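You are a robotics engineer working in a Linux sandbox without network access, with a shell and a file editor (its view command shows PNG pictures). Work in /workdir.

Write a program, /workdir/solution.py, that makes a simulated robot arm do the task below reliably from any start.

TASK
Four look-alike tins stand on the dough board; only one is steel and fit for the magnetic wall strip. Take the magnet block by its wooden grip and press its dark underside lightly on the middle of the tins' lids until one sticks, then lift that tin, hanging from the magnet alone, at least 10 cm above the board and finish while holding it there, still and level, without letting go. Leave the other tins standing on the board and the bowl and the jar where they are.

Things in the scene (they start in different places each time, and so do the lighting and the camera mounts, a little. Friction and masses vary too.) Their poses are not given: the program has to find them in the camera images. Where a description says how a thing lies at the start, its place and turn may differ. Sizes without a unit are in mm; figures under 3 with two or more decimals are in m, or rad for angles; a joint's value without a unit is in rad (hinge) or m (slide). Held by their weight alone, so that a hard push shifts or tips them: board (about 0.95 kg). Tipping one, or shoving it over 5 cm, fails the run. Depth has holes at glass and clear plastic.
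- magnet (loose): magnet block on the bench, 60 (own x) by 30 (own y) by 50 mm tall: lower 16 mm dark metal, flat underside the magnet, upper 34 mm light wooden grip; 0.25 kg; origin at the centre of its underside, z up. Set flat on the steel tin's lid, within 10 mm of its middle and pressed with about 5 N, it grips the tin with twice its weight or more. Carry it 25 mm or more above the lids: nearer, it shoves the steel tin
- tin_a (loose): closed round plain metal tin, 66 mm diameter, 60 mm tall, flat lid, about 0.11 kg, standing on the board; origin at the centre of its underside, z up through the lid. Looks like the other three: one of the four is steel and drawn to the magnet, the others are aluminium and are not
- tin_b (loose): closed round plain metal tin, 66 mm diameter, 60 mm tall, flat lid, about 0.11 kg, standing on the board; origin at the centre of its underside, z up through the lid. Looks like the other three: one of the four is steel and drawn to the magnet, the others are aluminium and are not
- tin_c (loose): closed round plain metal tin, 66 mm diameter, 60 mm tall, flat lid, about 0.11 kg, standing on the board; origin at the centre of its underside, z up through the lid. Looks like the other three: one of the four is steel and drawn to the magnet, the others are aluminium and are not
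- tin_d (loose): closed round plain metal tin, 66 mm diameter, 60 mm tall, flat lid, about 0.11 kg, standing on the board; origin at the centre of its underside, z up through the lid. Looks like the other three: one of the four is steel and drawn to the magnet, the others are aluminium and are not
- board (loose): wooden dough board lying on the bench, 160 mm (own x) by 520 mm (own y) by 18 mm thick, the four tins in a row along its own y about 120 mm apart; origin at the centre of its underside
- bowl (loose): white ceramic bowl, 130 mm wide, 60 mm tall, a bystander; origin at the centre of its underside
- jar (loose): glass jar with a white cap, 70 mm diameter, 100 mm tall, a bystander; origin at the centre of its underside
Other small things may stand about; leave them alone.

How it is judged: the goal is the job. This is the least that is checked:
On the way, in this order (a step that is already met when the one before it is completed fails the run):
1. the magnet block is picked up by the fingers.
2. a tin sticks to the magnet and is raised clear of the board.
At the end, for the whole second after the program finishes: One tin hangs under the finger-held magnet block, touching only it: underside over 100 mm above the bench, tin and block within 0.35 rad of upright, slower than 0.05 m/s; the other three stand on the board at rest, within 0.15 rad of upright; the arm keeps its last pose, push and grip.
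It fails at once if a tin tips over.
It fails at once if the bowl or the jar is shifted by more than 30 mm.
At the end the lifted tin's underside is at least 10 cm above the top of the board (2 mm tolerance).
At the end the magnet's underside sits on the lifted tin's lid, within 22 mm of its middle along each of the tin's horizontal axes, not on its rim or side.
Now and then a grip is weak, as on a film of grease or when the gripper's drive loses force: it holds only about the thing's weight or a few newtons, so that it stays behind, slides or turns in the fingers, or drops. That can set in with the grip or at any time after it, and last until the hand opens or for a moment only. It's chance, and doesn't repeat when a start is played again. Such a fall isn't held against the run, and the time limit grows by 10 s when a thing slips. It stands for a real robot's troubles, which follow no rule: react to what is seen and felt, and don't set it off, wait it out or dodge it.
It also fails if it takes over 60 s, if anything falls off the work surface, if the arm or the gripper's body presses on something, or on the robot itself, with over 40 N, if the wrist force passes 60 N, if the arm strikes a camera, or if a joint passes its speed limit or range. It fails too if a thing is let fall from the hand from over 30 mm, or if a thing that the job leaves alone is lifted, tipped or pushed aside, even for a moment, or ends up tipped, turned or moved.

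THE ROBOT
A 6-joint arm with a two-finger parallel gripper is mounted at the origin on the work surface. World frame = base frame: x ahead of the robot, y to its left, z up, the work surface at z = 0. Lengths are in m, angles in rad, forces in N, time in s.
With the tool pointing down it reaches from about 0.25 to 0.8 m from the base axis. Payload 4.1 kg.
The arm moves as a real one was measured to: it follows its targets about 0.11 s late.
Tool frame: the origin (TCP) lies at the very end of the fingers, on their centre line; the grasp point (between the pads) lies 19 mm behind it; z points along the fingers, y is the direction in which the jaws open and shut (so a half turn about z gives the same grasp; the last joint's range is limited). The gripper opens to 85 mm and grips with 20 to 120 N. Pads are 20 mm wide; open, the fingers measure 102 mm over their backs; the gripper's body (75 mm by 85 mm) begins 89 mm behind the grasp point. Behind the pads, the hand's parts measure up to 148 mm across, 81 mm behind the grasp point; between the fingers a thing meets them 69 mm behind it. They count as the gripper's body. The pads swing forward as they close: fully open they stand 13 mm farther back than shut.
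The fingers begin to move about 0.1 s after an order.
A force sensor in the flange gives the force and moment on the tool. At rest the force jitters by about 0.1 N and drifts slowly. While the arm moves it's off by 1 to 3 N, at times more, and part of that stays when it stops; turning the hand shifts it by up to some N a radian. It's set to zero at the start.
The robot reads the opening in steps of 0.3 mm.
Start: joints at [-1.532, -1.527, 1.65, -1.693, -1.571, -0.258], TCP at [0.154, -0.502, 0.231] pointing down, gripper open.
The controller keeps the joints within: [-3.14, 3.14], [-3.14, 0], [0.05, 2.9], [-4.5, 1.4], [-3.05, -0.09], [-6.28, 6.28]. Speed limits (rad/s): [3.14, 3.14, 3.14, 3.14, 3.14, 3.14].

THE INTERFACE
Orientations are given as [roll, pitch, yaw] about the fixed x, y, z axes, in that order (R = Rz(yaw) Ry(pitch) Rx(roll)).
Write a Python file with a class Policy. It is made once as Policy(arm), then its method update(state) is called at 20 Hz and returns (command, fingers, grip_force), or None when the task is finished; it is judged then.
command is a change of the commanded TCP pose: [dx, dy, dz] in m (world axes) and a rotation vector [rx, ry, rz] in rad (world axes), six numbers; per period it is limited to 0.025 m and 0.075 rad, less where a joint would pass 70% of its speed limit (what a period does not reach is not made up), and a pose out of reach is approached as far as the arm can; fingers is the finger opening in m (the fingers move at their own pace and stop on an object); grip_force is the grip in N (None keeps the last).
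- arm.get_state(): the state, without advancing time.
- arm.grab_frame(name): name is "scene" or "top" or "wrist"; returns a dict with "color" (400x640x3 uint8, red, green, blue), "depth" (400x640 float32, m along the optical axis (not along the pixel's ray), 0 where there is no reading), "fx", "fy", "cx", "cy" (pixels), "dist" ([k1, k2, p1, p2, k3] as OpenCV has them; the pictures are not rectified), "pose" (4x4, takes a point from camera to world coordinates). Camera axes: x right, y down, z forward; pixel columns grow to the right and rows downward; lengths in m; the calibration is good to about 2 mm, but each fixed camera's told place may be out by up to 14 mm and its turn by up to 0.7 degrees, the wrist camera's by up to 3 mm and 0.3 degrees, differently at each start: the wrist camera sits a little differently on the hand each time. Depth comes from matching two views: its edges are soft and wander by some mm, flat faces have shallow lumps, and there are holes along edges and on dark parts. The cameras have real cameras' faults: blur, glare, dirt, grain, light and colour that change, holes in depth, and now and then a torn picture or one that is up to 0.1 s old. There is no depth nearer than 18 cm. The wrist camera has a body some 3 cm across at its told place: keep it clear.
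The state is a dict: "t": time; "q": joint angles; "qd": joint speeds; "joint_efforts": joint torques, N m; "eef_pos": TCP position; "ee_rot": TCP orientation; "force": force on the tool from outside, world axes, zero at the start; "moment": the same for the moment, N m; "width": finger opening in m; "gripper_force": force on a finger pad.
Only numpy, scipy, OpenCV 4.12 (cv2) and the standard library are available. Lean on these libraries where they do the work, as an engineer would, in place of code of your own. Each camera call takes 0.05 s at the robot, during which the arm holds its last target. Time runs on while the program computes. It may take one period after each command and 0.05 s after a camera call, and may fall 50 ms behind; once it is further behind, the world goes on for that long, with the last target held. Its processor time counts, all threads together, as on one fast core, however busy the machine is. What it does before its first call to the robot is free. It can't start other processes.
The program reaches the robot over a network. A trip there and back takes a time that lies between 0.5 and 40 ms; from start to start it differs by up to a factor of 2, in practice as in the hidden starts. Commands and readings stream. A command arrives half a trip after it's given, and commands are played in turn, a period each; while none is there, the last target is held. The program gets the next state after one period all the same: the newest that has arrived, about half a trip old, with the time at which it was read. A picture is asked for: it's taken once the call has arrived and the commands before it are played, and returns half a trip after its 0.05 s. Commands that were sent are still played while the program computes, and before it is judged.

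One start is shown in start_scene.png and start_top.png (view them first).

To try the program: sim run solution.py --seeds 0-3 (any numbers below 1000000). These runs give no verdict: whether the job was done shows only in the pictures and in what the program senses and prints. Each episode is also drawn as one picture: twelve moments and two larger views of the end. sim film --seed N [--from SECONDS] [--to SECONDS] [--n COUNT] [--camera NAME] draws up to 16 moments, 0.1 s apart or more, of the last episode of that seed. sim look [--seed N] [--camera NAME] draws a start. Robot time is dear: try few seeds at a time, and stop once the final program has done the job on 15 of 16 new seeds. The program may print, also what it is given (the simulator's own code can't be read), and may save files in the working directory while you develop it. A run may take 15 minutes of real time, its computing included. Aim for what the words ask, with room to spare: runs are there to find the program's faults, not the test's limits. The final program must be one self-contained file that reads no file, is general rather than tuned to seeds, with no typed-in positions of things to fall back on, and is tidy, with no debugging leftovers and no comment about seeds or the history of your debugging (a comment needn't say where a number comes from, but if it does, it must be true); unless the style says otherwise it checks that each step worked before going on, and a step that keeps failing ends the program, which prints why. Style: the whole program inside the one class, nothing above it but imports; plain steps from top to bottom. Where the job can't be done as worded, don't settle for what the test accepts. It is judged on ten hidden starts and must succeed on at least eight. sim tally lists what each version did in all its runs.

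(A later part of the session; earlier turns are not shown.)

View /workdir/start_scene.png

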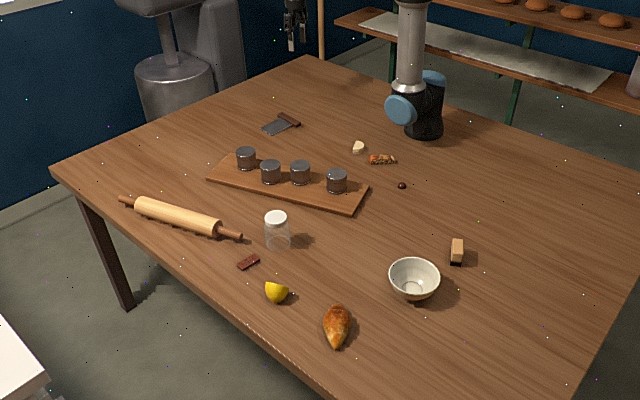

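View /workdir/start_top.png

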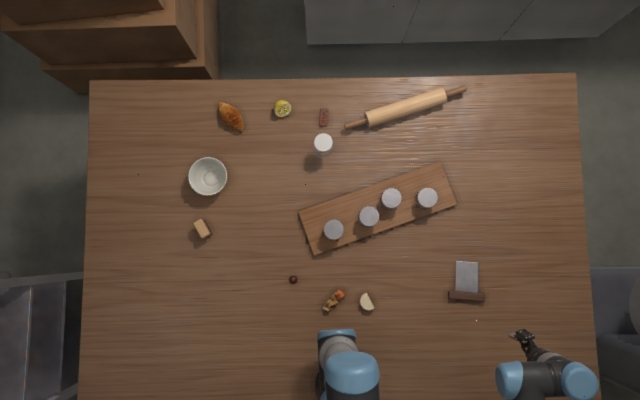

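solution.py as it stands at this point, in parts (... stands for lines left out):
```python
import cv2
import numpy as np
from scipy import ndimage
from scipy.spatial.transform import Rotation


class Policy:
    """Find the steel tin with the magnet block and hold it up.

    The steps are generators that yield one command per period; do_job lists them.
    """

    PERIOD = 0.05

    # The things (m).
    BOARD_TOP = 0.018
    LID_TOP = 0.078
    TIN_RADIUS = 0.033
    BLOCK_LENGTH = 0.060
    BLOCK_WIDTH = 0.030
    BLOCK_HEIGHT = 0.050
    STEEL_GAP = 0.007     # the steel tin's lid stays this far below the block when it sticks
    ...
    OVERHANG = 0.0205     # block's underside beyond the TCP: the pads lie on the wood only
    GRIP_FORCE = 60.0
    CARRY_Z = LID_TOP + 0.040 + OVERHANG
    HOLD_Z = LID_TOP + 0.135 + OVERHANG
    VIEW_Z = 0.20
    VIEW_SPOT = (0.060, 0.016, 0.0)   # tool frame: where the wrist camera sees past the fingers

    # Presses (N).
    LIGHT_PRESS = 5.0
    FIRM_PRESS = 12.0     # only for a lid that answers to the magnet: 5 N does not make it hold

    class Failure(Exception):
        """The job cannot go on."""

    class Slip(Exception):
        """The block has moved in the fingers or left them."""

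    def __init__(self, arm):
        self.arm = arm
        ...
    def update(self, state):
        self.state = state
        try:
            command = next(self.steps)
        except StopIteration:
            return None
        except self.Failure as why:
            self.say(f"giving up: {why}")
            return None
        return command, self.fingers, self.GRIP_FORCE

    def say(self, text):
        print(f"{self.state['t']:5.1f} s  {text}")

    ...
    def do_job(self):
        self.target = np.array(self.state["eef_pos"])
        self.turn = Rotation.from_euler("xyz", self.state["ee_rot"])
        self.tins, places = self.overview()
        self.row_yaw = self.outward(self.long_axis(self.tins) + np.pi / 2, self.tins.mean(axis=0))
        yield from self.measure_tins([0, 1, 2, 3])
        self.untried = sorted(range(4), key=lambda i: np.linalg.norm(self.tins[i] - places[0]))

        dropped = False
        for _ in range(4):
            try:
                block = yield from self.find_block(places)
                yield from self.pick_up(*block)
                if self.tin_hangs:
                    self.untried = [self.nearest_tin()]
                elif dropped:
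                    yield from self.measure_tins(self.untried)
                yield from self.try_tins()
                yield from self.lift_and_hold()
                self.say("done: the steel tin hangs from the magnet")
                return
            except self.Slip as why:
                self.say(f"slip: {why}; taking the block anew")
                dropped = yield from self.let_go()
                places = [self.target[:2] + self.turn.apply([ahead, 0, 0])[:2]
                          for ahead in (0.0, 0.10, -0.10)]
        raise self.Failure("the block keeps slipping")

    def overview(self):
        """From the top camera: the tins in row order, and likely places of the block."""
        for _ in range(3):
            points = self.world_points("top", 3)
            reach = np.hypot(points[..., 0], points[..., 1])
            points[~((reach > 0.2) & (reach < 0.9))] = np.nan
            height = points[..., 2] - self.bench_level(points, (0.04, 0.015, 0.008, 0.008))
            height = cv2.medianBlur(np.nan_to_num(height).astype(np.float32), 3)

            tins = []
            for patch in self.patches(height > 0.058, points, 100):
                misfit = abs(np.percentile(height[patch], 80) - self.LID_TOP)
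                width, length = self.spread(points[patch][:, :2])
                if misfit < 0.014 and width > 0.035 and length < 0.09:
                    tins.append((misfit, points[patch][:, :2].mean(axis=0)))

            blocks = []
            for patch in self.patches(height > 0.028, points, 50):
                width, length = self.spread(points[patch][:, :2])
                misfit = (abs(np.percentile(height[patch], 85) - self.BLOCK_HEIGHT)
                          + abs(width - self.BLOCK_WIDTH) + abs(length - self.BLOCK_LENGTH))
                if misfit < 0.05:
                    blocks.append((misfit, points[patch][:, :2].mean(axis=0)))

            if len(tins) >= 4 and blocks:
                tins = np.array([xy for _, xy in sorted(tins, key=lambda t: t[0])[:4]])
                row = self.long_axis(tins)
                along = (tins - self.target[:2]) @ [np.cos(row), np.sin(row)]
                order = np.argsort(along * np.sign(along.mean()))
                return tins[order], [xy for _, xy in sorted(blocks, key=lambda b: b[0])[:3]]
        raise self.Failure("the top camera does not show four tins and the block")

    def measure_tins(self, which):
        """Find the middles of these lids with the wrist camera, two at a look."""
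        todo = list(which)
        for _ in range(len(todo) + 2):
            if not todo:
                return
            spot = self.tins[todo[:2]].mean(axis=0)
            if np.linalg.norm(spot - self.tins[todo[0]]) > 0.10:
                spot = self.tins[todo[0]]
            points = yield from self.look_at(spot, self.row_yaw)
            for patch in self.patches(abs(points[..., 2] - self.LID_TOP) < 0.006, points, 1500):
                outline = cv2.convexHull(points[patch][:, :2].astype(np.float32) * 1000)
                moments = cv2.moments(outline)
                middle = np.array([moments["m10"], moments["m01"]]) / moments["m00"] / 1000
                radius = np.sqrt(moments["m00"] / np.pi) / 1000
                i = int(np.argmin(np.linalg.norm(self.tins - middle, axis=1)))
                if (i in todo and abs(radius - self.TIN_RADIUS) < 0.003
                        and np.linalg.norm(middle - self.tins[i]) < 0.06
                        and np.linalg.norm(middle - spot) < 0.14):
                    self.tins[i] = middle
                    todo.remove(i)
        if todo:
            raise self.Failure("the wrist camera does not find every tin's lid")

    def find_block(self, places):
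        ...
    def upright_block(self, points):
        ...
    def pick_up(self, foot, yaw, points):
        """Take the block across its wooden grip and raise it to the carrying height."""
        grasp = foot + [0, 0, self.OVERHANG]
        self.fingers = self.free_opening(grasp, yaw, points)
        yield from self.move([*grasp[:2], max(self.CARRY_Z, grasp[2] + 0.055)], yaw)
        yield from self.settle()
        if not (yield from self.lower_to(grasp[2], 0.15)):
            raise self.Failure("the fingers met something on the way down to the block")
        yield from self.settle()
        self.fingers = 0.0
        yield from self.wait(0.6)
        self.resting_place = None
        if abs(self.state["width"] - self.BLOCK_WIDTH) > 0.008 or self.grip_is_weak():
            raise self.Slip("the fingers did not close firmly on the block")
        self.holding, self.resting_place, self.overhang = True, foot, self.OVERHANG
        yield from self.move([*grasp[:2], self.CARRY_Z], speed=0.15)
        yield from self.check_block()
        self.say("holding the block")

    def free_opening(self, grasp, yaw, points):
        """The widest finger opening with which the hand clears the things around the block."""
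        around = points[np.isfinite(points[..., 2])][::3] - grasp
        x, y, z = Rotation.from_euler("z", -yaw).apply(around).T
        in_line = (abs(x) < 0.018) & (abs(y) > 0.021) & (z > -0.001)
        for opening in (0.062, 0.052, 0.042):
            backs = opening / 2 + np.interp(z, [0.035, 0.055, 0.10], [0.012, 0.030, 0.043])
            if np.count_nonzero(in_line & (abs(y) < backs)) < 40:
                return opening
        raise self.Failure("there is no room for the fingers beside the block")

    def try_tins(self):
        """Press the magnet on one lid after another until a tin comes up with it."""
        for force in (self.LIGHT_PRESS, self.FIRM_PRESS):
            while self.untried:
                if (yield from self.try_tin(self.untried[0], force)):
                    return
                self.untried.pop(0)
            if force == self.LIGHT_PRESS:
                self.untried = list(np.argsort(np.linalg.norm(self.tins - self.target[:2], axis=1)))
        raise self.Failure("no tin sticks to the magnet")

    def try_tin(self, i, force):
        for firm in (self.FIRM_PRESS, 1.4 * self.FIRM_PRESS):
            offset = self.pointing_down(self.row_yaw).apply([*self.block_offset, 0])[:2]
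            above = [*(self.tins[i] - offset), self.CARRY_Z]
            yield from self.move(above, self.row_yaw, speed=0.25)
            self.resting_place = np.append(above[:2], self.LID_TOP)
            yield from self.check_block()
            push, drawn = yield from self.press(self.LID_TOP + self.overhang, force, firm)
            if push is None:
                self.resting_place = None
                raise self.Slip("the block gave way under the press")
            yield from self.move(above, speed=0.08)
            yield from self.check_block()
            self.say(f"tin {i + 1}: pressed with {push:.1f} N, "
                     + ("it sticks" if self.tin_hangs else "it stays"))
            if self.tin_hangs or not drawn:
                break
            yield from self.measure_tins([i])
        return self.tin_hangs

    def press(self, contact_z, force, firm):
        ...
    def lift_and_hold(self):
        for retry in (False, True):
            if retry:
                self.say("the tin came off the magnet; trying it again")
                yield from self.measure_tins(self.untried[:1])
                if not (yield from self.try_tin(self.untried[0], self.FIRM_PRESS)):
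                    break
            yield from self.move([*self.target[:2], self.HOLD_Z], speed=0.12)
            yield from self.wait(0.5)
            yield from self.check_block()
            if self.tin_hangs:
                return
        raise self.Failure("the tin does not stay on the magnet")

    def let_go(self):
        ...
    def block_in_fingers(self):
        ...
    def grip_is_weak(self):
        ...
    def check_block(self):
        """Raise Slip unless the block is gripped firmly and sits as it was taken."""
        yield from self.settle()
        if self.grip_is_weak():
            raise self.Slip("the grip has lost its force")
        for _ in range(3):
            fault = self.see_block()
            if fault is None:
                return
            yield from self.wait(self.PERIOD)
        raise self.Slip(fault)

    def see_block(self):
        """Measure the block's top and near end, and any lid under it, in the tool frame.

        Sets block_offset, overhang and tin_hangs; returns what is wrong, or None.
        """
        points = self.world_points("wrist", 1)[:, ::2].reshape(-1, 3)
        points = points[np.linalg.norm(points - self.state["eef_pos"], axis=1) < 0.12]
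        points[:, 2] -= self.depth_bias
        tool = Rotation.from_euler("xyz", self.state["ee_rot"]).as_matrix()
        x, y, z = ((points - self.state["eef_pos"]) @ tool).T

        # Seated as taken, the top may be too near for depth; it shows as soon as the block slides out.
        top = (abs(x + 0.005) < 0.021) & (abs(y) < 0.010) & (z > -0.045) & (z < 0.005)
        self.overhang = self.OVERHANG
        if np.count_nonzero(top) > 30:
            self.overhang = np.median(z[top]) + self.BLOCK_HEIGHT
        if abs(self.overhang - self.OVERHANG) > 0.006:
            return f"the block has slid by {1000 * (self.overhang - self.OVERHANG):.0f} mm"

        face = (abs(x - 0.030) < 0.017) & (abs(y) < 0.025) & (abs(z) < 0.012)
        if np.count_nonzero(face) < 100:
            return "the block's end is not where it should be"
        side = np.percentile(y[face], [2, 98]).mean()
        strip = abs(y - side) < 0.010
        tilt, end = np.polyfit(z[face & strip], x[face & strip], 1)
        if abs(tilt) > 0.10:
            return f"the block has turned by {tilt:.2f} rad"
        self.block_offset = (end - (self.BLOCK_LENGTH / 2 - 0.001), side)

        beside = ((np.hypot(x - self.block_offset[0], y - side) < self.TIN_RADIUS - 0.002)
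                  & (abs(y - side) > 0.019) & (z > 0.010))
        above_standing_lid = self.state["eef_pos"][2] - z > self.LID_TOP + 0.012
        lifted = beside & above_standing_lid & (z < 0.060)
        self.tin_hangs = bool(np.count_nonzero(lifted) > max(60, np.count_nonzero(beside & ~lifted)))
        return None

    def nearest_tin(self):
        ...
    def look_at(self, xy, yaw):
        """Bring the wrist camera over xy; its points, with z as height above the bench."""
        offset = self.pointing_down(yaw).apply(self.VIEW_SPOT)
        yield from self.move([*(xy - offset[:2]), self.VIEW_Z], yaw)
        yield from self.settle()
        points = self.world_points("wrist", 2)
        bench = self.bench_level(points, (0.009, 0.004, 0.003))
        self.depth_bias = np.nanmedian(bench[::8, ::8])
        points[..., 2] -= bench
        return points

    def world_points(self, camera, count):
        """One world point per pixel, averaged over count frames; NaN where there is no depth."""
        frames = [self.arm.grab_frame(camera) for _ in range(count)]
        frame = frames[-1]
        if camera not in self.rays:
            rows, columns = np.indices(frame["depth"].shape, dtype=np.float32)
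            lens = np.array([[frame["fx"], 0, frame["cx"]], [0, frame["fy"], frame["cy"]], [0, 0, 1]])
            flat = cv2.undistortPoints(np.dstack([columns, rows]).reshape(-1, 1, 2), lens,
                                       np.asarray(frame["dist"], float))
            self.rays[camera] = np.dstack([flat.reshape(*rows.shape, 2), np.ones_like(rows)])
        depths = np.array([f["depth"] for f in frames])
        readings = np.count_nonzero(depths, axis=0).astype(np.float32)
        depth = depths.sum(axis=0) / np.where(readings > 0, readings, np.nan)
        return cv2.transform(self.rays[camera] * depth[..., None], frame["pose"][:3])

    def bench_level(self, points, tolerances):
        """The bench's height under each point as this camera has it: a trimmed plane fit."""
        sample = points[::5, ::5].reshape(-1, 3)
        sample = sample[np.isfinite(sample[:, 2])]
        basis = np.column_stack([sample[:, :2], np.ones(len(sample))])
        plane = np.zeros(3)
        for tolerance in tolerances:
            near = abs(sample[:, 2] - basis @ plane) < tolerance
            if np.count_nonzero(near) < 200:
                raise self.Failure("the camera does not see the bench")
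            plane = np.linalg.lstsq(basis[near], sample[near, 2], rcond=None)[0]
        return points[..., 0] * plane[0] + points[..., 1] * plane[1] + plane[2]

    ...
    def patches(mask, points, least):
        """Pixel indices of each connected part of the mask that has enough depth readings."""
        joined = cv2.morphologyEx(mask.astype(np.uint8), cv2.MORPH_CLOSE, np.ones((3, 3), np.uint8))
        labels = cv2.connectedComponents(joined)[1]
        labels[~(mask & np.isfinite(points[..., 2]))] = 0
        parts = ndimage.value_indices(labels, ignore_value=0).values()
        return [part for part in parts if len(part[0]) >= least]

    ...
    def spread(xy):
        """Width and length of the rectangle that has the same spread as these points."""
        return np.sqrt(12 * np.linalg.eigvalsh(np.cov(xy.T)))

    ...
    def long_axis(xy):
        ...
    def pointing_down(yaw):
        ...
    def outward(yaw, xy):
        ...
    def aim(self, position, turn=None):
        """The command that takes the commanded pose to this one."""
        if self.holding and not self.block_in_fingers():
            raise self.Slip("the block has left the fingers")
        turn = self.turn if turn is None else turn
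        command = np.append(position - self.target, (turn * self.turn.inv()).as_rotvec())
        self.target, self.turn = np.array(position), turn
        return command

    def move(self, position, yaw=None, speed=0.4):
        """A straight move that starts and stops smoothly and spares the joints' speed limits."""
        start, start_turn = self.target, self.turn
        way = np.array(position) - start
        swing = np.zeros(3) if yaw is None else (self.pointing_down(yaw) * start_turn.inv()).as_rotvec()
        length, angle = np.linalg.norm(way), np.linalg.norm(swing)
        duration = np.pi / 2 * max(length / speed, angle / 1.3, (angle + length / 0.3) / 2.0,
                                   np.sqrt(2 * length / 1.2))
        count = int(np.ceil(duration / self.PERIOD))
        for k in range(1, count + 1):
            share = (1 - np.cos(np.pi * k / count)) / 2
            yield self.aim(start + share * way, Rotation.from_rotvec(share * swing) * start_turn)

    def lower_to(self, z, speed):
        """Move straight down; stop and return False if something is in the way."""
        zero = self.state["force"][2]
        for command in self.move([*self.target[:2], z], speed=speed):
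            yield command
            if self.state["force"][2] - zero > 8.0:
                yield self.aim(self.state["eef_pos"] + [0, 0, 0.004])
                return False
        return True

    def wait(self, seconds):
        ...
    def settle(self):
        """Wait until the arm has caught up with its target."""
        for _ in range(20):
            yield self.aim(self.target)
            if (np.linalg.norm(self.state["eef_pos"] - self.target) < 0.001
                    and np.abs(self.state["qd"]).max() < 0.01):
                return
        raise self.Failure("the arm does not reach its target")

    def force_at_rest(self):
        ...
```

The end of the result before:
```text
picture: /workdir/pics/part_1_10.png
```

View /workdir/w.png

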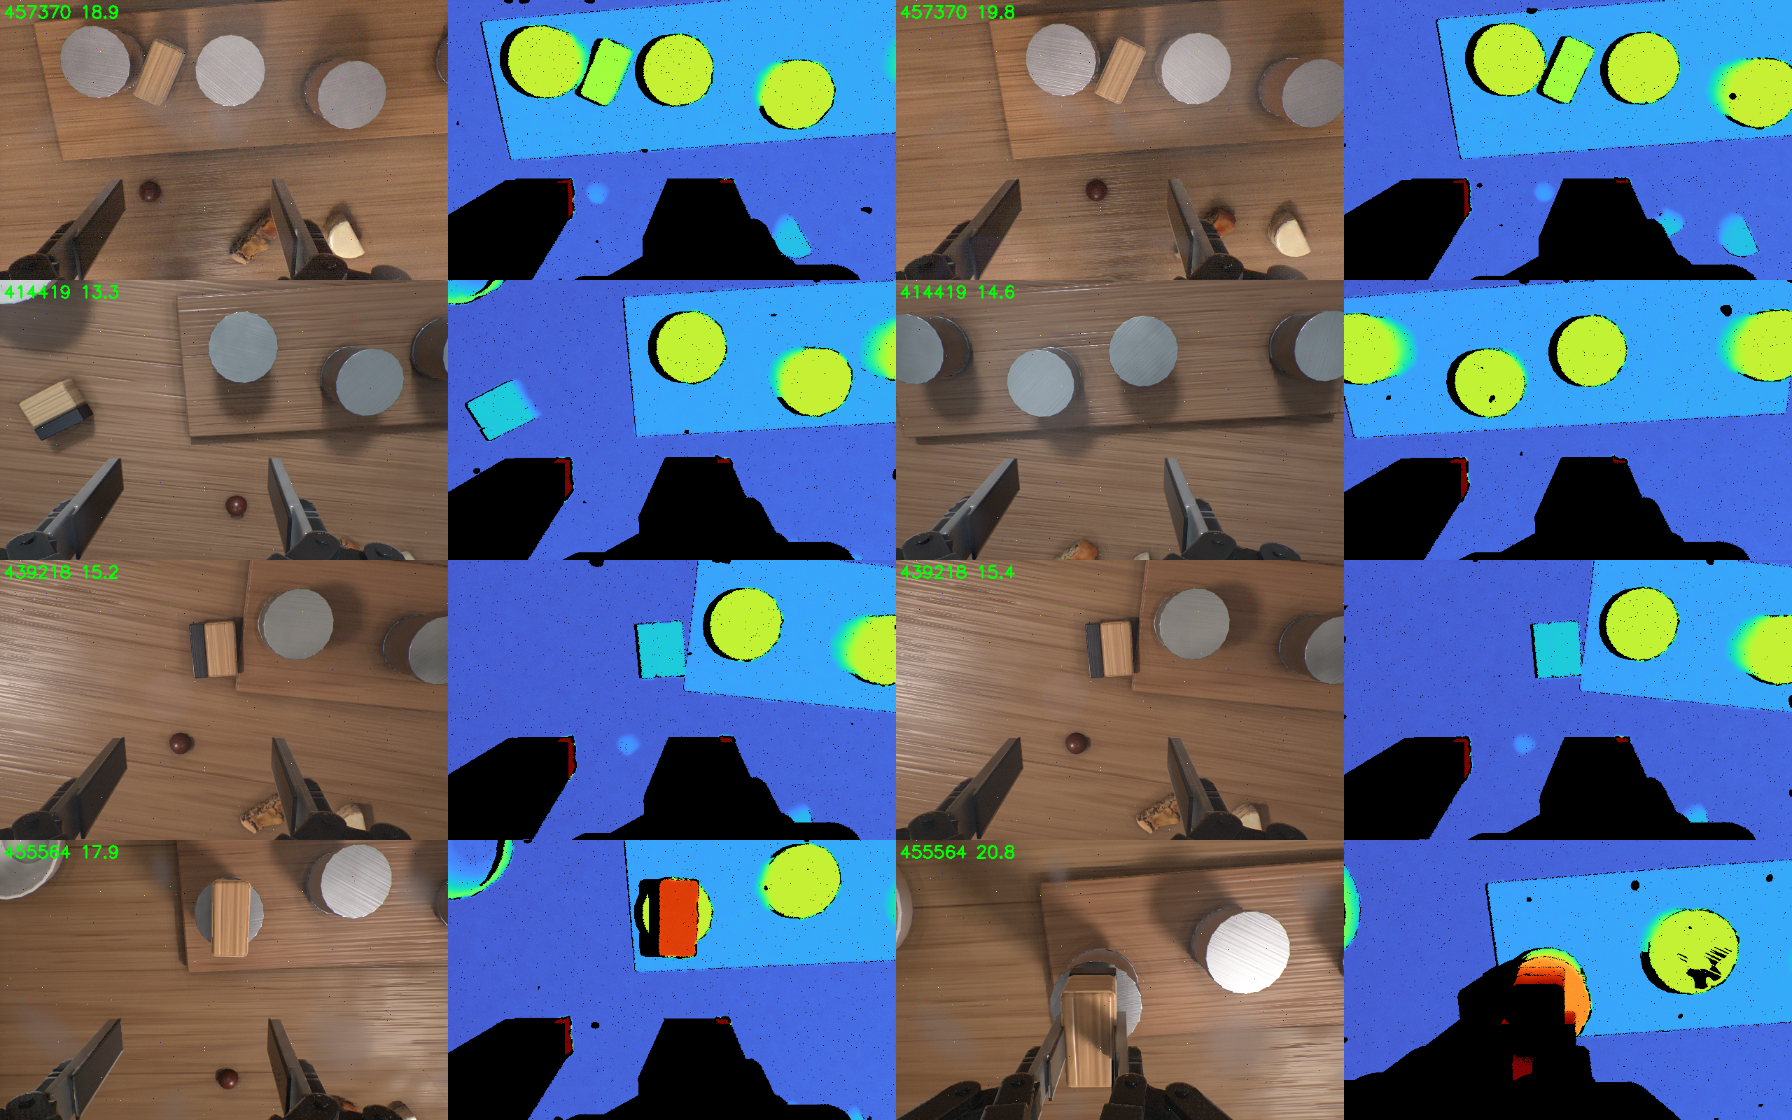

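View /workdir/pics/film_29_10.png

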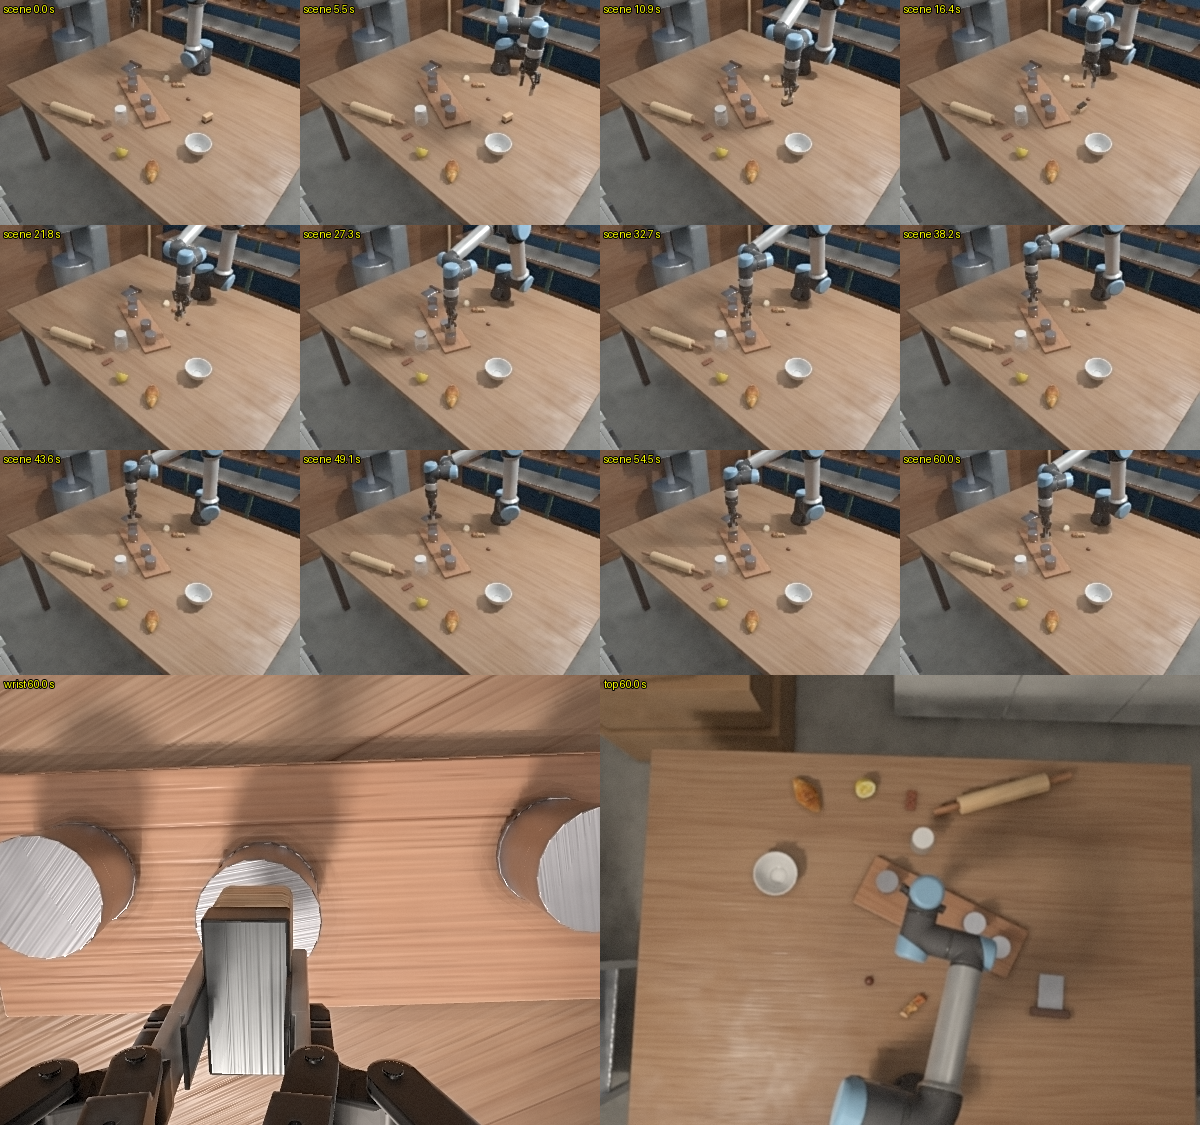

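```bash
cd /workdir; cp solution.py v1.py; cat > solution.py <<'E'
from types import SimpleNamespace

import cv2
import numpy as np
from scipy import ndimage
from scipy.spatial.transform import Rotation


class Policy:
    """Find the steel tin with the magnet block and hold it up.

    The steps are generators that yield one command per period; do_job lists them.
    """

    PERIOD = 0.05

    # The things (m).
    BOARD_TOP = 0.018
    LID_TOP = 0.078
    TIN_RADIUS = 0.033
    BLOCK_LENGTH = 0.060
    BLOCK_WIDTH = 0.030
    BLOCK_HEIGHT = 0.050

    # The hand (m).
    OVERHANG = 0.0205     # the block's underside beyond the TCP: the pads lie on the wood only
    CARRY_Z = LID_TOP + 0.040 + OVERHANG
    HOLD_Z = LID_TOP + 0.135 + OVERHANG
    VIEW_Z = 0.20
    VIEW_SPOT = (0.060, 0.016, 0.0)   # tool frame: where the wrist camera sees past the fingers

    # Forces (N).
    GRIP_FORCE = 60.0
    LIGHT_PRESS = 5.0
    FIRM_PRESS = 12.0     # for the lid that answers to the magnet: 5 N does not make it hold

    class Failure(Exception):
        """The job cannot go on."""

    class Slip(Exception):
        """The grip has weakened, or the block has moved in the fingers or left them."""

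    def __init__(self, arm):
        self.arm = arm
        self.rays = {}
        self.fingers = 0.085
        self.holding = False     # the block is in the fingers, magnet down
        self.tin_hangs = False
        self.home = None         # where the block stood at first
        self.has_fallen = False
        self.steps = self.do_job()

    def update(self, state):
        self.state = state
        try:
            command = next(self.steps)
        except StopIteration:
            return None
        except self.Failure as why:
            self.say(f"giving up: {why}")
            return None
        return command, self.fingers, self.GRIP_FORCE

    def say(self, text):
        print(f"{self.state['t']:5.1f} s  {text}")

    # ------------------------------------------------------------------ the job

    def do_job(self):
        self.target = np.array(self.state["eef_pos"])
        self.yaw, self.lean = self.state["ee_rot"][2], 0.0

        self.overview()
        yield from self.measure_tins([0, 1, 2, 3])
        self.untried = self.tins_by_distance(self.places[0])

        for _ in range(5):
            try:
                if not self.holding:
                    yield from self.take_block()
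                yield from self.raise_block()
                yield from self.try_tins()
                yield from self.lift_and_hold()
                self.say("done: the steel tin hangs from the magnet")
                return
            except self.Slip as why:
                self.say(f"slip: {why}")
                yield from self.answer_slip()
        raise self.Failure("the block keeps slipping")

    def overview(self):
        """From the top camera: the tins in row order, likely places of the block, the scenery."""
        for _ in range(3):
            points = self.world_points("top", 3)
            reach = np.hypot(points[..., 0], points[..., 1])
            points[~((reach > 0.2) & (reach < 0.9))] = np.nan
            points[..., 2] -= self.bench_level(points, (0.04, 0.015, 0.008, 0.008))
            height = cv2.medianBlur(np.nan_to_num(points[..., 2]), 3)

            tins = []
            for patch in self.patches(height > 0.058, points, 100):
                width, length = self.spread(points[patch][:, :2])
                misfit = abs(np.percentile(height[patch], 80) - self.LID_TOP)
                if misfit < 0.014 and width > 0.035 and length < 0.09:
                    tins.append((misfit, points[patch][:, :2].mean(axis=0)))

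            blocks = []
            for patch in self.patches(height > 0.028, points, 50):
                width, length = self.spread(points[patch][:, :2])
                misfit = (abs(np.percentile(height[patch], 85) - self.BLOCK_HEIGHT)
                          + abs(width - self.BLOCK_WIDTH) + abs(length - self.BLOCK_LENGTH))
                if misfit < 0.05:
                    blocks.append((misfit, points[patch][:, :2].mean(axis=0)))

            if len(tins) >= 4 and blocks:
                break
        else:
            raise self.Failure("the top camera does not show four tins and the block")

        tins = np.array([xy for _, xy in sorted(tins, key=lambda tin: tin[0])[:4]])
        row = np.linalg.eigh(np.cov(tins.T))[1][:, 1]
        along = (tins - self.target[:2]) @ row
        self.tins = tins[np.argsort(along * np.sign(along.mean()))]
        self.row_yaw = self.outward(self.bearing(row) + np.pi / 2, tins.mean(axis=0))
        self.places = [xy for _, xy in sorted(blocks, key=lambda block: block[0])[:3]]
        self.scenery = points[(height > 0.02) & (points[..., 2] < 0.15)]

    def measure_tins(self, which):
        """Find the middles of these lids with the wrist camera, two at a look."""
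        todo = list(which)
        for _ in range(len(todo) + 2):
            if not todo:
                break
            spot = self.tins[todo[:2]].mean(axis=0)
            if np.linalg.norm(spot - self.tins[todo[0]]) > 0.10:
                spot = self.tins[todo[0]].copy()
            points = yield from self.look_at(spot, self.row_yaw)
            for patch in self.patches(abs(points[..., 2] - self.LID_TOP) < 0.006, points, 1500):
                lid = cv2.moments(cv2.convexHull(points[patch][:, :2] * 1000))
                middle = np.array([lid["m10"], lid["m01"]]) / lid["m00"] / 1000
                radius = np.sqrt(lid["m00"] / np.pi) / 1000
                i = self.tins_by_distance(middle)[0]
                if (i in todo and abs(radius - self.TIN_RADIUS) < 0.003
                        and np.linalg.norm(middle - self.tins[i]) < 0.06
                        and np.linalg.norm(middle - spot) < 0.14):
                    self.tins[i] = middle
                    todo.remove(i)
        if todo:
            raise self.Failure("the wrist camera does not find every tin's lid")
        self.doubtful = []

    def take_block(self):
        """Grip the block across its wooden part, first setting it right if it fell badly."""
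        for _ in range(4):
            block = yield from self.find_block()
            self.foot = block.centre - [0, 0, block.height / 2]
            if self.home is None:
                self.home = self.foot[:2]
            if self.has_fallen:
                self.doubtful += [i for i in self.untried
                                  if np.linalg.norm(self.tins[i] - self.foot[:2]) < 0.13]
            grasp = self.foot + [0, 0, self.OVERHANG]
            yaw = self.outward(self.bearing(block.across) + np.pi / 2, grasp)
            openings = [opening for opening in (0.062, 0.052, 0.042)
                        if self.hand_hits(grasp, yaw, 0.0, opening, block.around) < 40]
            if block.lies == "upright" and openings:
                yield from self.grip(grasp, yaw, 0.0, openings[0], self.BLOCK_WIDTH)
                self.holding, self.overhang = True, self.OVERHANG
                self.say("holding the block")
                return
            yield from self.set_right(block)
        raise self.Failure("the block cannot be set upright with room for the fingers")

    def raise_block(self):
        """Go to the carrying height; measure again any tin that a fall may have moved."""
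        yield from self.move([*self.target[:2], self.CARRY_Z], speed=0.15)
        yield from self.check_block()
        if self.tin_hangs:
            self.untried = self.tins_by_distance(self.target[:2])[:1]
        else:
            yield from self.measure_tins(sorted(set(self.doubtful)))

    def try_tins(self):
        """Press the magnet on one lid after another until a tin comes up with it."""
        for force in (self.LIGHT_PRESS, self.FIRM_PRESS):
            self.untried = self.untried or self.tins_by_distance(self.target[:2])
            while self.untried:
                yield from self.try_tin(self.untried[0], force)
                if self.tin_hangs:
                    return
                self.untried.pop(0)
        raise self.Failure("no tin sticks to the magnet")

    def try_tin(self, i, force):
        """Press on the middle of lid i, rise, and look whether the tin came along."""
        for firm in (self.FIRM_PRESS, 1.4 * self.FIRM_PRESS):
            offset = self.rotation(self.row_yaw).apply([*self.block_offset, 0])
            above = [*(self.tins[i] - offset[:2]), self.CARRY_Z]
            yield from self.move(above, self.row_yaw, speed=0.25)
            yield from self.check_block()
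            push, drawn = yield from self.press(self.LID_TOP, force, firm)
            if push is None:
                raise self.Slip("the block gave way under the press")
            yield from self.move(above, speed=0.08)
            yield from self.check_block()
            self.say(f"tin {i + 1}, pressed with {push:.1f} N, {'sticks' if self.tin_hangs else 'stays'}")
            if self.tin_hangs or not drawn:
                return
            yield from self.measure_tins([i])

    def press(self, floor, force, firm):
        """Lower the block onto what is at this height and press with the given force.

        The steel tin is felt some mm before the lid is reached, and gets the firm force.
        Returns the force reached (None if the block gave way) and whether that was felt.
        """
        contact_z = floor + self.overhang
        yield from self.lower_to(min(self.target[2], contact_z + 0.014), 0.10)
        zero = yield from self.force_at_rest()
        touching = steady = 0
        drawn = self.tin_hangs
        for _ in range(160):
            push = self.state["force"][2] - zero
            gap = self.state["eef_pos"][2] - contact_z
            touching = touching + 1 if push > 2.5 else 0
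            drawn = drawn or (touching >= 2 and gap > 0.004)
            lack = (firm if drawn else force) - push
            steady = steady + 1 if touching and abs(lack) < 1.2 else 0
            if steady >= 4:
                return push, drawn
            if gap < -0.005:
                break
            if touching:
                step = np.clip(lack * (4e-5 if drawn else 8e-6), -2e-4, 2e-4)
            else:
                step = 4e-4 if gap > 0.0025 else 1.8e-4
            yield self.aim(self.target - [0, 0, step])
        return None, drawn

    def lift_and_hold(self):
        for again in (False, True):
            if again:
                self.say("the tin came off the magnet")
                yield from self.measure_tins(self.untried[:1])
                yield from self.try_tin(self.untried[0], self.FIRM_PRESS)
            yield from self.move([*self.target[:2], self.HOLD_Z], speed=0.12)
            yield from self.wait(0.5)
            yield from self.check_block()
            if self.tin_hangs:
                return
        raise self.Failure("the tin does not stay on the magnet")

    # ------------------------------------------------------------- after a slip

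    def answer_slip(self):
        """Stop. Unless the block still sits well, set it down and open, to take it anew."""
        was_holding, self.holding = self.holding, False
        yield from self.wait(0.3)
        if was_holding and self.block_in_fingers():
            if self.see_block() is None and not self.grip_is_weak() and not self.pressed_in():
                self.holding = True
                return
            stands = [self.foot] + [np.append(tin, self.LID_TOP) for tin in self.tins]
            stand = min(stands, key=lambda place: np.linalg.norm(place[:2] - self.target[:2]))
            if np.linalg.norm(stand[:2] - self.target[:2]) > 0.008:
                yield from self.move([*stand[:2], self.target[2]], speed=0.2)
            yield from self.press(stand[2], 3.0, 3.0)
        self.has_fallen = self.has_fallen or not self.block_in_fingers()
        self.tin_hangs = False
        self.fingers = np.clip(self.state["width"] + 0.014, 0.042, 0.085)
        yield from self.wait(0.4)
        yield from self.move([*self.target[:2], max(self.target[2], self.VIEW_Z)], speed=0.25)
        ahead = self.rotation(self.yaw).apply([0.10, 0, 0])[:2]
        self.places = [self.target[:2], self.target[:2] + ahead, self.target[:2] - ahead]

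    def pressed_in(self):
        """Whether the hand is so low over a lid that the block must have slid up into it."""
        over_lid = np.linalg.norm(self.tins - self.target[:2], axis=1).min() < self.TIN_RADIUS
        return over_lid and self.state["eef_pos"][2] < self.LID_TOP + self.OVERHANG - 0.003

    def set_right(self, block):
        """Carry a fallen block to its first place, a quarter turn nearer upright if there is room.

        For the turn it is taken with the hand leaning one way and put down leaning the other.
        """
        self.say(f"the block lies {block.lies}; taking it back to its first place")
        quarter = np.pi / 4
        choices = {"upright": [(1, 0.0)],
                   "upside down": [(1, quarter), (-1, quarter), (1, 0.0)],
                   "flat": [(1, quarter), (1, 0.0)]}[block.lies]
        opening = block.span + 0.016
        for sign, slant in choices:
            heading = self.bearing(sign * block.across)
            yaw = self.outward(heading, block.centre)
            lean = -slant * np.sign(np.cos(yaw - heading))
            grasp = block.centre + self.rotation(yaw, lean).apply([0, 0, 0.006])
            if self.hand_hits(grasp, yaw, lean, opening, block.around) < 40:
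                break
        else:
            raise self.Failure("there is no room for the fingers beside the block")
        yield from self.grip(grasp, yaw, lean, opening, block.span)
        yield from self.move([*grasp[:2], 0.17], speed=0.25)

        yaw += self.open_side() + (0.0 if slant else np.pi) - heading
        centre = np.append(self.home, (block.depth if slant else block.height) / 2)
        release = centre + self.rotation(yaw, -lean).apply([0, 0, 0.006])
        yield from self.move([*release[:2], 0.17], yaw, -lean, speed=0.3)
        if not self.block_in_fingers():
            raise self.Slip("the block has left the fingers")
        yield from self.lower_to(release[2] + 0.004, 0.2)
        yield from self.wait(0.25)
        self.fingers = opening
        yield from self.wait(0.3)
        yield from self.move([*release[:2], 0.15], speed=0.3)
        self.places = [self.home]

    def open_side(self):
        """The bearing from the block's first place toward which the hand is freest to lean."""
        others = self.scenery[np.linalg.norm(self.scenery[:, :2] - self.home, axis=1) > 0.07]
        low = np.append(self.home, -0.02)
        bearings = self.bearing(self.home) + np.arange(12) * np.pi / 6
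        costs = [self.hand_hits(low, bearing, np.pi / 4, 0.085, others)
                 + 5 * abs(np.cos(bearing - bearings[0])) for bearing in bearings]
        return bearings[np.argmin(costs)]

    # ---------------------------------------------------------------- the block

    def find_block(self):
        """Look at each likely place until the block is seen from nearly straight above."""
        self.fingers = 0.085
        for place in self.places:
            yaw = self.outward(self.yaw, place)
            for _ in range(2):
                block = self.block_in_view((yield from self.look_at(place, yaw)))
                if block is not None:
                    if np.linalg.norm(block.centre[:2] - place) < 0.06:
                        return block
                    place = block.centre[:2]
        raise self.Failure("the block is not to be seen resting on one of its faces")

    def block_in_view(self, points):
        """The block, known by its level upper face, on the bench, the board or a lid; or None.

        `across` is a level direction along an edge (toward the magnet if the block lies flat),
        `depth` the size that way, `span` the other level size, `around` all other points.
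        """
        length, width, height = self.BLOCK_LENGTH, self.BLOCK_WIDTH, self.BLOCK_HEIGHT
        shapes = [(length, width, height)]
        if self.has_fallen:
            shapes += [(length, height, width), (width, height, length)]
        faces = []
        for span, depth, tall in shapes:
            for floor in (0.0, self.BOARD_TOP, self.LID_TOP + 0.003):
                level = points[..., 2] - floor - tall
                for patch in self.patches(abs(level) < 0.007, points, 800):
                    outline = cv2.convexHull(points[patch][:, :2] * 1000)
                    middle, sides, angle = cv2.minAreaRect(outline)
                    if (sides[0] > sides[1]) != (depth > span):
                        sides, angle = sides[::-1], angle + 90
                    misfit = (abs(sides[0] / 1000 - depth) + abs(sides[1] / 1000 - span)
                              + abs(np.median(level[patch])) / 2 + np.std(level[patch]))
                    if misfit < 0.016 and cv2.contourArea(outline) > 0.84 * sides[0] * sides[1]:
                        centre = np.append(np.array(middle) / 1000,
                                           np.median(points[patch][:, 2]) - tall / 2)
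                        across = np.array([np.cos(np.radians(angle)), np.sin(np.radians(angle))])
                        faces.append((misfit, patch, SimpleNamespace(
                            centre=centre, across=across, span=span, depth=depth, height=tall)))
        if not faces:
            return None
        _, patch, block = min(faces, key=lambda face: face[0])

        # Wood is redder than it is blue; the metal is grey.
        warmth = np.log((self.picture[..., 0] + 1.0) / (self.picture[..., 2] + 1.0))
        along = (points[..., :2] - block.centre[:2]) @ block.across
        if block.height == height:
            grey = np.median(warmth[patch]) < 0.25 * np.median(warmth[abs(points[..., 2]) < 0.003])
            block.lies = "upside down" if self.has_fallen and grey else "upright"
        else:
            block.lies = "flat"
            ends = [np.median(warmth[patch][sign * along[patch] > 0.010]) for sign in (1, -1)]
            block.across *= np.sign(ends[1] - ends[0])

        aside = (points[..., :2] - block.centre[:2]) @ [-block.across[1], block.across[0]]
        clear = (abs(along) > block.depth / 2 + 0.006) | (abs(aside) > block.span / 2 + 0.006)
        far = np.linalg.norm(self.scenery[:, :2] - block.centre[:2], axis=1) > 0.08
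        if self.home is not None:
            far &= np.linalg.norm(self.scenery[:, :2] - self.home, axis=1) > 0.07
        block.around = np.vstack([points[clear & (points[..., 2] < 0.15)][::3], self.scenery[far]])
        return block

    def hand_hits(self, position, yaw, lean, opening, points):
        """How many of the points lie inside the hand or its camera at this pose."""
        x, y, z = self.rotation(yaw, lean).inv().apply(points - position).T
        back = -z
        thick = np.interp(back, [0.04, 0.05, 0.08, 0.09], [0.014, 0.020, 0.020, 0.045])
        wide = opening / 2 + np.interp(back, [0.035, 0.055, 0.10], [0.012, 0.030, 0.043])
        front = np.where(back > 0.16, 0.105, thick)
        return np.count_nonzero((back > -0.001) & (x > -thick) & (x < front) & (abs(y) < wide))

    def grip(self, position, yaw, lean, opening, width):
        """Come down on the block from above and close on it."""
        self.fingers = opening
        yield from self.move([*position[:2], max(self.CARRY_Z, position[2] + 0.055)], yaw, lean)
        yield from self.settle()
        if not (yield from self.lower_to(position[2], 0.15)):
            raise self.Failure("the fingers met something on the way down to the block")
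        yield from self.settle()
        self.fingers = 0.0
        yield from self.wait(0.6)
        if abs(self.state["width"] - width) > 0.008 or self.grip_is_weak():
            raise self.Slip("the fingers did not close firmly on the block")

    def block_in_fingers(self):
        return self.state["width"] > self.BLOCK_WIDTH - 0.008

    def grip_is_weak(self):
        return self.state["gripper_force"] < 0.5 * self.GRIP_FORCE

    def check_block(self):
        """Raise Slip unless the wrist camera shows the block sitting as it was taken."""
        yield from self.settle()
        for _ in range(3):
            fault = self.see_block()
            if fault is None:
                return
            yield from self.wait(self.PERIOD)
        raise self.Slip(fault)

    def see_block(self):
        """Measure the held block's top and near end, and any lid under it, in the tool frame.

        Sets overhang, block_offset and tin_hangs; returns what is wrong, or None.
        """
        points = self.world_points("wrist", 1)[:, ::2].reshape(-1, 3)
        points = points[np.linalg.norm(points - self.state["eef_pos"], axis=1) < 0.12]
        points[:, 2] -= self.depth_bias
        tool = Rotation.from_euler("xyz", self.state["ee_rot"]).as_matrix()
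        x, y, z = ((points - self.state["eef_pos"]) @ tool).T

        # The top may be too near for depth; it shows as soon as the block slides out.
        top = (abs(x + 0.005) < 0.021) & (abs(y) < 0.010) & (z > -0.045) & (z < 0.005)
        self.overhang = self.OVERHANG
        if np.count_nonzero(top) > 30:
            self.overhang = np.median(z[top]) + self.BLOCK_HEIGHT
        if abs(self.overhang - self.OVERHANG) > 0.006:
            return f"the block has slid by {1000 * (self.overhang - self.OVERHANG):.0f} mm"

        end = (abs(x - 0.030) < 0.017) & (abs(y) < 0.025) & (abs(z) < 0.012)
        if np.count_nonzero(end & (abs(y) < 0.010)) < 60:
            return "the block's end is not where it should be"
        side = np.percentile(y[end], [2, 98]).mean()
        end &= abs(y - side) < 0.010
        tilt, end_x = np.polyfit(z[end], x[end], 1)
        if abs(tilt) > 0.10:
            return f"the block has turned by {tilt:.2f} rad"
        self.block_offset = (end_x - self.BLOCK_LENGTH / 2 + 0.001, side)

        lid = ((np.hypot(x - self.block_offset[0], y - side) < self.TIN_RADIUS - 0.002)
               & (abs(y - side) > 0.019) & (z > 0.010))
        raised = lid & (z < 0.045) & (points[:, 2] > self.LID_TOP + 0.012)
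        self.tin_hangs = np.count_nonzero(raised) > max(60, np.count_nonzero(lid & ~raised))
        return None

    # ------------------------------------------------------------------- seeing

    def look_at(self, xy, yaw):
        """Bring the wrist camera over xy; its points, with z as height above the bench."""
        offset = self.rotation(yaw).apply(self.VIEW_SPOT)
        yield from self.move([*(xy - offset[:2]), self.VIEW_Z], yaw, 0.0)
        yield from self.settle()
        points = self.world_points("wrist", 2)
        bench = self.bench_level(points, (0.009, 0.004, 0.003))
        self.depth_bias = np.nanmedian(bench[::8, ::8])
        points[..., 2] -= bench
        return points

    def world_points(self, camera, count):
        """One world point per pixel, averaged over count frames; NaN where there is no depth."""
        frames = [self.arm.grab_frame(camera) for _ in range(count)]
        frame = frames[-1]
        self.picture = frame["color"]
        if camera not in self.rays:
            rows, columns = np.indices(frame["depth"].shape, dtype=np.float32)
            lens = np.array([[frame["fx"], 0, frame["cx"]], [0, frame["fy"], frame["cy"]], [0, 0, 1]])
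            flat = cv2.undistortPoints(np.dstack([columns, rows]).reshape(-1, 1, 2), lens,
                                       np.asarray(frame["dist"], float))
            self.rays[camera] = np.dstack([flat.reshape(*rows.shape, 2), np.ones_like(rows)])
        depths = np.array([f["depth"] for f in frames])
        readings = np.count_nonzero(depths, axis=0).astype(np.float32)
        depth = depths.sum(axis=0) / np.where(readings > 0, readings, np.nan)
        points = (self.rays[camera] * depth[..., None]).astype(np.float32)
        return cv2.transform(points, frame["pose"][:3])

    def bench_level(self, points, tolerances):
        """The bench's height under each point as this camera has it: a trimmed plane fit."""
        sample = points[::5, ::5].reshape(-1, 3)
        sample = sample[np.isfinite(sample[:, 2])]
        basis = np.column_stack([sample[:, :2], np.ones(len(sample))])
        plane = np.zeros(3)
        for tolerance in tolerances:
            near = abs(sample[:, 2] - basis @ plane) < tolerance
            if np.count_nonzero(near) < 200:
                raise self.Failure("the camera does not see the bench")
            plane = np.linalg.lstsq(basis[near], sample[near, 2], rcond=None)[0]
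        return points[..., 0] * plane[0] + points[..., 1] * plane[1] + plane[2]

    @staticmethod
    def patches(mask, points, least):
        """Pixel indices of each connected part of the mask that has enough depth readings."""
        joined = cv2.morphologyEx(mask.astype(np.uint8), cv2.MORPH_CLOSE, np.ones((3, 3), np.uint8))
        labels = cv2.connectedComponents(joined)[1]
        labels[~(mask & np.isfinite(points[..., 2]))] = 0
        parts = ndimage.value_indices(labels, ignore_value=0).values()
        return [part for part in parts if len(part[0]) >= least]

    @staticmethod
    def spread(xy):
        """Width and length of the rectangle that has the same spread as these points."""
        return np.sqrt(12 * np.linalg.eigvalsh(np.cov(xy.T)))

    def tins_by_distance(self, xy):
        return np.argsort(np.linalg.norm(self.tins - xy, axis=1)).tolist()

    # ------------------------------------------------------------------- moving

    @staticmethod
    def rotation(yaw, lean=0.0):
        """The tool pointing down, leaning about the jaws' axis."""
        return Rotation.from_euler("xyz", [np.pi, lean, yaw])

    @staticmethod
    def bearing(vector):
        return np.arctan2(vector[1], vector[0])

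    def outward(self, yaw, place, cycle=np.pi):
        """yaw plus the whole cycles that put the wrist camera farthest from the base there."""
        radial = self.bearing(place)
        return radial + (yaw - radial + cycle / 2) % cycle - cycle / 2

    def aim(self, position, yaw=None, lean=None):
        """The command that takes the commanded pose to this one; watches the grip meanwhile."""
        if self.holding and not self.block_in_fingers():
            raise self.Slip("the block has left the fingers")
        if self.holding and self.grip_is_weak():
            raise self.Slip("the grip has lost its force")
        before = self.rotation(self.yaw, self.lean)
        if yaw is not None:
            self.yaw, self.lean = yaw, lean
        turn = self.rotation(self.yaw, self.lean) * before.inv()
        command = np.append(position - self.target, turn.as_rotvec())
        self.target = np.array(position)
        return command

    def move(self, position, yaw=None, lean=None, speed=0.4):
        """A straight move that starts and stops smoothly and spares the joints' speed limits."""
        start, start_angles = self.target, np.array([self.yaw, self.lean])
        way = np.array(position) - start
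        swing = np.array([0.0 if yaw is None else self.outward(yaw, position, 2 * np.pi) - self.yaw,
                          0.0 if lean is None else lean - self.lean])
        length, angle = np.linalg.norm(way), np.linalg.norm(swing)
        duration = np.pi / 2 * max(length / speed, angle / 1.3, (angle + length / 0.3) / 2.0,
                                   np.sqrt(2 * length / 1.2))
        count = int(np.ceil(duration / self.PERIOD))
        for k in range(1, count + 1):
            share = (1 - np.cos(np.pi * k / count)) / 2
            yield self.aim(start + share * way, *(start_angles + share * swing))

    def lower_to(self, z, speed):
        """Move straight down; stop and return False if something is in the way."""
        zero = self.state["force"][2]
        for command in self.move([*self.target[:2], z], speed=speed):
            yield command
            if self.state["force"][2] - zero > 8.0:
                yield self.aim(self.state["eef_pos"] + [0, 0, 0.004])
                return False
        return True

    def wait(self, seconds):
        for _ in range(round(seconds / self.PERIOD)):
            yield self.aim(self.target)

    def settle(self):
        """Wait until the arm has caught up with its target."""
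        for _ in range(20):
            yield self.aim(self.target)
            if (np.linalg.norm(self.state["eef_pos"] - self.target) < 0.001
                    and np.abs(self.state["qd"]).max() < 0.01):
                return
        raise self.Failure("the arm does not reach its target")

    def force_at_rest(self):
        yield from self.wait(0.2)
        readings = []
        for _ in range(3):
            yield self.aim(self.target)
            readings.append(self.state["force"][2])
        return np.mean(readings)
E
cat > t10.py <<'E'
import pickle,numpy as np,glob,time
from solution import Policy
for fn in sorted(glob.glob('data/d_*')+glob.glob('data/e_*')):
  log,fr=pickle.load(open(fn,'rb')); last=None
  for e in fr:
    n,f,s=e[-3:]
    if n!='wrist' or s['width']<.08 or s['t']==last: continue
    last=s['t']
    class A:
        grab_frame=lambda _,n:f
    p=Policy(A()); P=p.world_points('wrist',1); P[...,2]-=p.bench_level(P,(0.009,0.004,0.003)); p.has_fallen=True; p.scenery=np.zeros((0,3))
    t=time.process_time(); b=p.block_in_view(P); t=time.process_time()-t
    if b:
      w=np.log((f['color'][...,0]+1.)/(f['color'][...,2]+1.)); m=(np.linalg.norm(P[...,:2]-b.centre[:2],axis=-1)<.012)&(P[...,2]>b.centre[2]); lid=abs(P[...,2]-.078)<.003
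      print(fn,round(s['t'],1),b.lies,b.centre.round(4),b.across.round(2),b.span,'%.2f s'%t,'warm %.2f bench %.2f lid %.2f'%(np.median(w[m]),np.median(w[abs(P[...,2])<.003]),np.median(w[lid]) if lid.sum()>1000 else np.nan))
E
python3 t10.py
```

```text
data/d_414419.pkl 5.6 upright [0.5073 0.3605 0.0248] [0.25 0.97] 0.06 0.04 s warm 0.34 bench 0.41 lid -0.12
data/d_414419.pkl 13.3 flat [0.4562 0.3707 0.0147] [-0.84 -0.54] 0.06 0.04 s warm 0.34 bench 0.41 lid -0.13
data/d_414419.pkl 18.7 flat [0.4557 0.3706 0.0148] [-0.88 -0.47] 0.06 0.04 s warm 0.33 bench 0.40 lid -0.12
data/d_414419.pkl 18.9 flat [0.4554 0.3711 0.0147] [-0.87 -0.48] 0.06 0.04 s warm 0.33 bench 0.40 lid -0.13
data/d_419634.pkl 5.9 upright [0.4048 0.442  0.0249] [-0.47  0.88] 0.06 0.05 s warm 0.51 bench 0.51 lid nan
data/d_422331.pkl 3.9 upright [0.4716 0.2728 0.0246] [0.29 0.96] 0.06 0.04 s warm 0.58 bench 0.58 lid 0.05
data/d_422331.pkl 5.2 upright [0.4712 0.2739 0.0247] [0.31 0.95] 0.06 0.04 s warm 0.57 bench 0.57 lid nan
data/d_422331.pkl 21.2 upright [0.6315 0.1806 0.1024] [0.51 0.86] 0.06 0.05 s warm 0.57 bench 0.57 lid 0.05
data/d_422331.pkl 25.6 upright [0.6318 0.1806 0.1025] [0.51 0.86] 0.06 0.04 s warm 0.58 bench 0.58 lid 0.06
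data/d_426387.pkl 5.5 upright [0.4593 0.4261 0.0248] [-0.41  0.91] 0.06 0.03 s warm 0.65 bench 0.66 lid nan
data/d_433741.pkl 5.6 upright [0.4571 0.3735 0.025 ] [-0.62  0.79] 0.06 0.04 s warm 0.55 bench 0.65 lid nan
data/d_438076.pkl 5.1 upright [0.544  0.3079 0.0251] [-0.49  0.87] 0.06 0.05 s warm 0.58 bench 0.56 lid nan
data/d_439218.pkl 6.1 upright [0.4089 0.4607 0.0249] [-0.86  0.52] 0.06 0.04 s warm 0.58 bench 0.54 lid nan
data/d_439218.pkl 15.2 flat [0.4736 0.1184 0.0148] [-0.23  0.97] 0.06 0.04 s warm 0.54 bench 0.53 lid 0.07
data/d_439218.pkl 15.4 flat [0.4731 0.1182 0.0148] [-0.24  0.97] 0.06 0.04 s warm 0.54 bench 0.53 lid 0.07
data/d_439218.pkl 16.4 flat [0.4731 0.1187 0.0148] [-0.23  0.97] 0.06 0.04 s warm 0.54 bench 0.53 lid 0.07
data/d_439218.pkl 17.8 flat [0.4733 0.1198 0.0149] [-0.25  0.97] 0.06 0.05 s warm 0.32 bench 0.53 lid 0.07
data/d_447034.pkl 5.0 upright [0.4402 0.313  0.0249] [-0.15  0.99] 0.06 0.05 s warm 0.34 bench 0.53 lid nan
data/d_450175.pkl 5.0 upright [0.5237 0.3013 0.0247] [-0.22  0.98] 0.06 0.05 s warm 0.57 bench 0.63 lid nan
data/d_450175.pkl 17.9 upright [0.506  0.051  0.1028] [0.28 0.96] 0.06 0.04 s warm 0.56 bench 0.62 lid 0.09
data/d_455564.pkl 5.6 upright [0.3613 0.2864 0.0248] [0.38 0.93] 0.06 0.04 s warm 0.53 bench 0.59 lid nan
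data/d_455564.pkl 17.9 upright [0.5671 0.1399 0.1069] [0.05 1.  ] 0.06 0.04 s warm 0.61 bench 0.61 lid 0.03
data/d_457370.pkl 5.6 upright [0.5148 0.4238 0.0249] [0.26 0.96] 0.06 0.04 s warm 0.60 bench 0.56 lid nan
data/d_457370.pkl 18.9 upright [0.4956 0.1009 0.0427] [0.49 0.87] 0.06 0.04 s warm 0.53 bench 0.54 lid 0.07
data/d_457370.pkl 19.8 upright [0.4963 0.1015 0.0429] [0.5  0.87] 0.06 0.04 s warm 0.51 bench 0.55 lid 0.07
data/d_461201.pkl 5.3 upright [0.437  0.3455 0.0248] [0.19 0.98] 0.06 0.05 s warm 0.60 bench 0.59 lid nan
data/e_419634.pkl 5.8 upright [0.4045 0.4414 0.0249] [-0.47  0.88] 0.06 0.04 s warm 0.49 bench 0.51 lid nan
data/e_419634.pkl 6.7 upright [0.4036 0.4412 0.025 ] [-0.47  0.88] 0.06 0.04 s warm 0.51 bench 0.51 lid nan
data/e_438076.pkl 5.3 upright [0.5446 0.306  0.025 ] [-0.5   0.87] 0.06 0.04 s warm 0.37 bench 0.54 lid nan
data/e_438076.pkl 6.2 upright [0.5445 0.305  0.0251] [-0.49  0.87] 0.06 0.04 s warm 0.37 bench 0.55 lid nan
data/e_447034.pkl 5.3 upright [0.4394 0.3111 0.0249] [-0.15  0.99] 0.06 0.04 s warm 0.22 bench 0.52 lid nan
data/e_447034.pkl 6.2 upright [0.4393 0.3115 0.0249] [-0.15  0.99] 0.06 0.04 s warm 0.20 bench 0.52 lid nan
```

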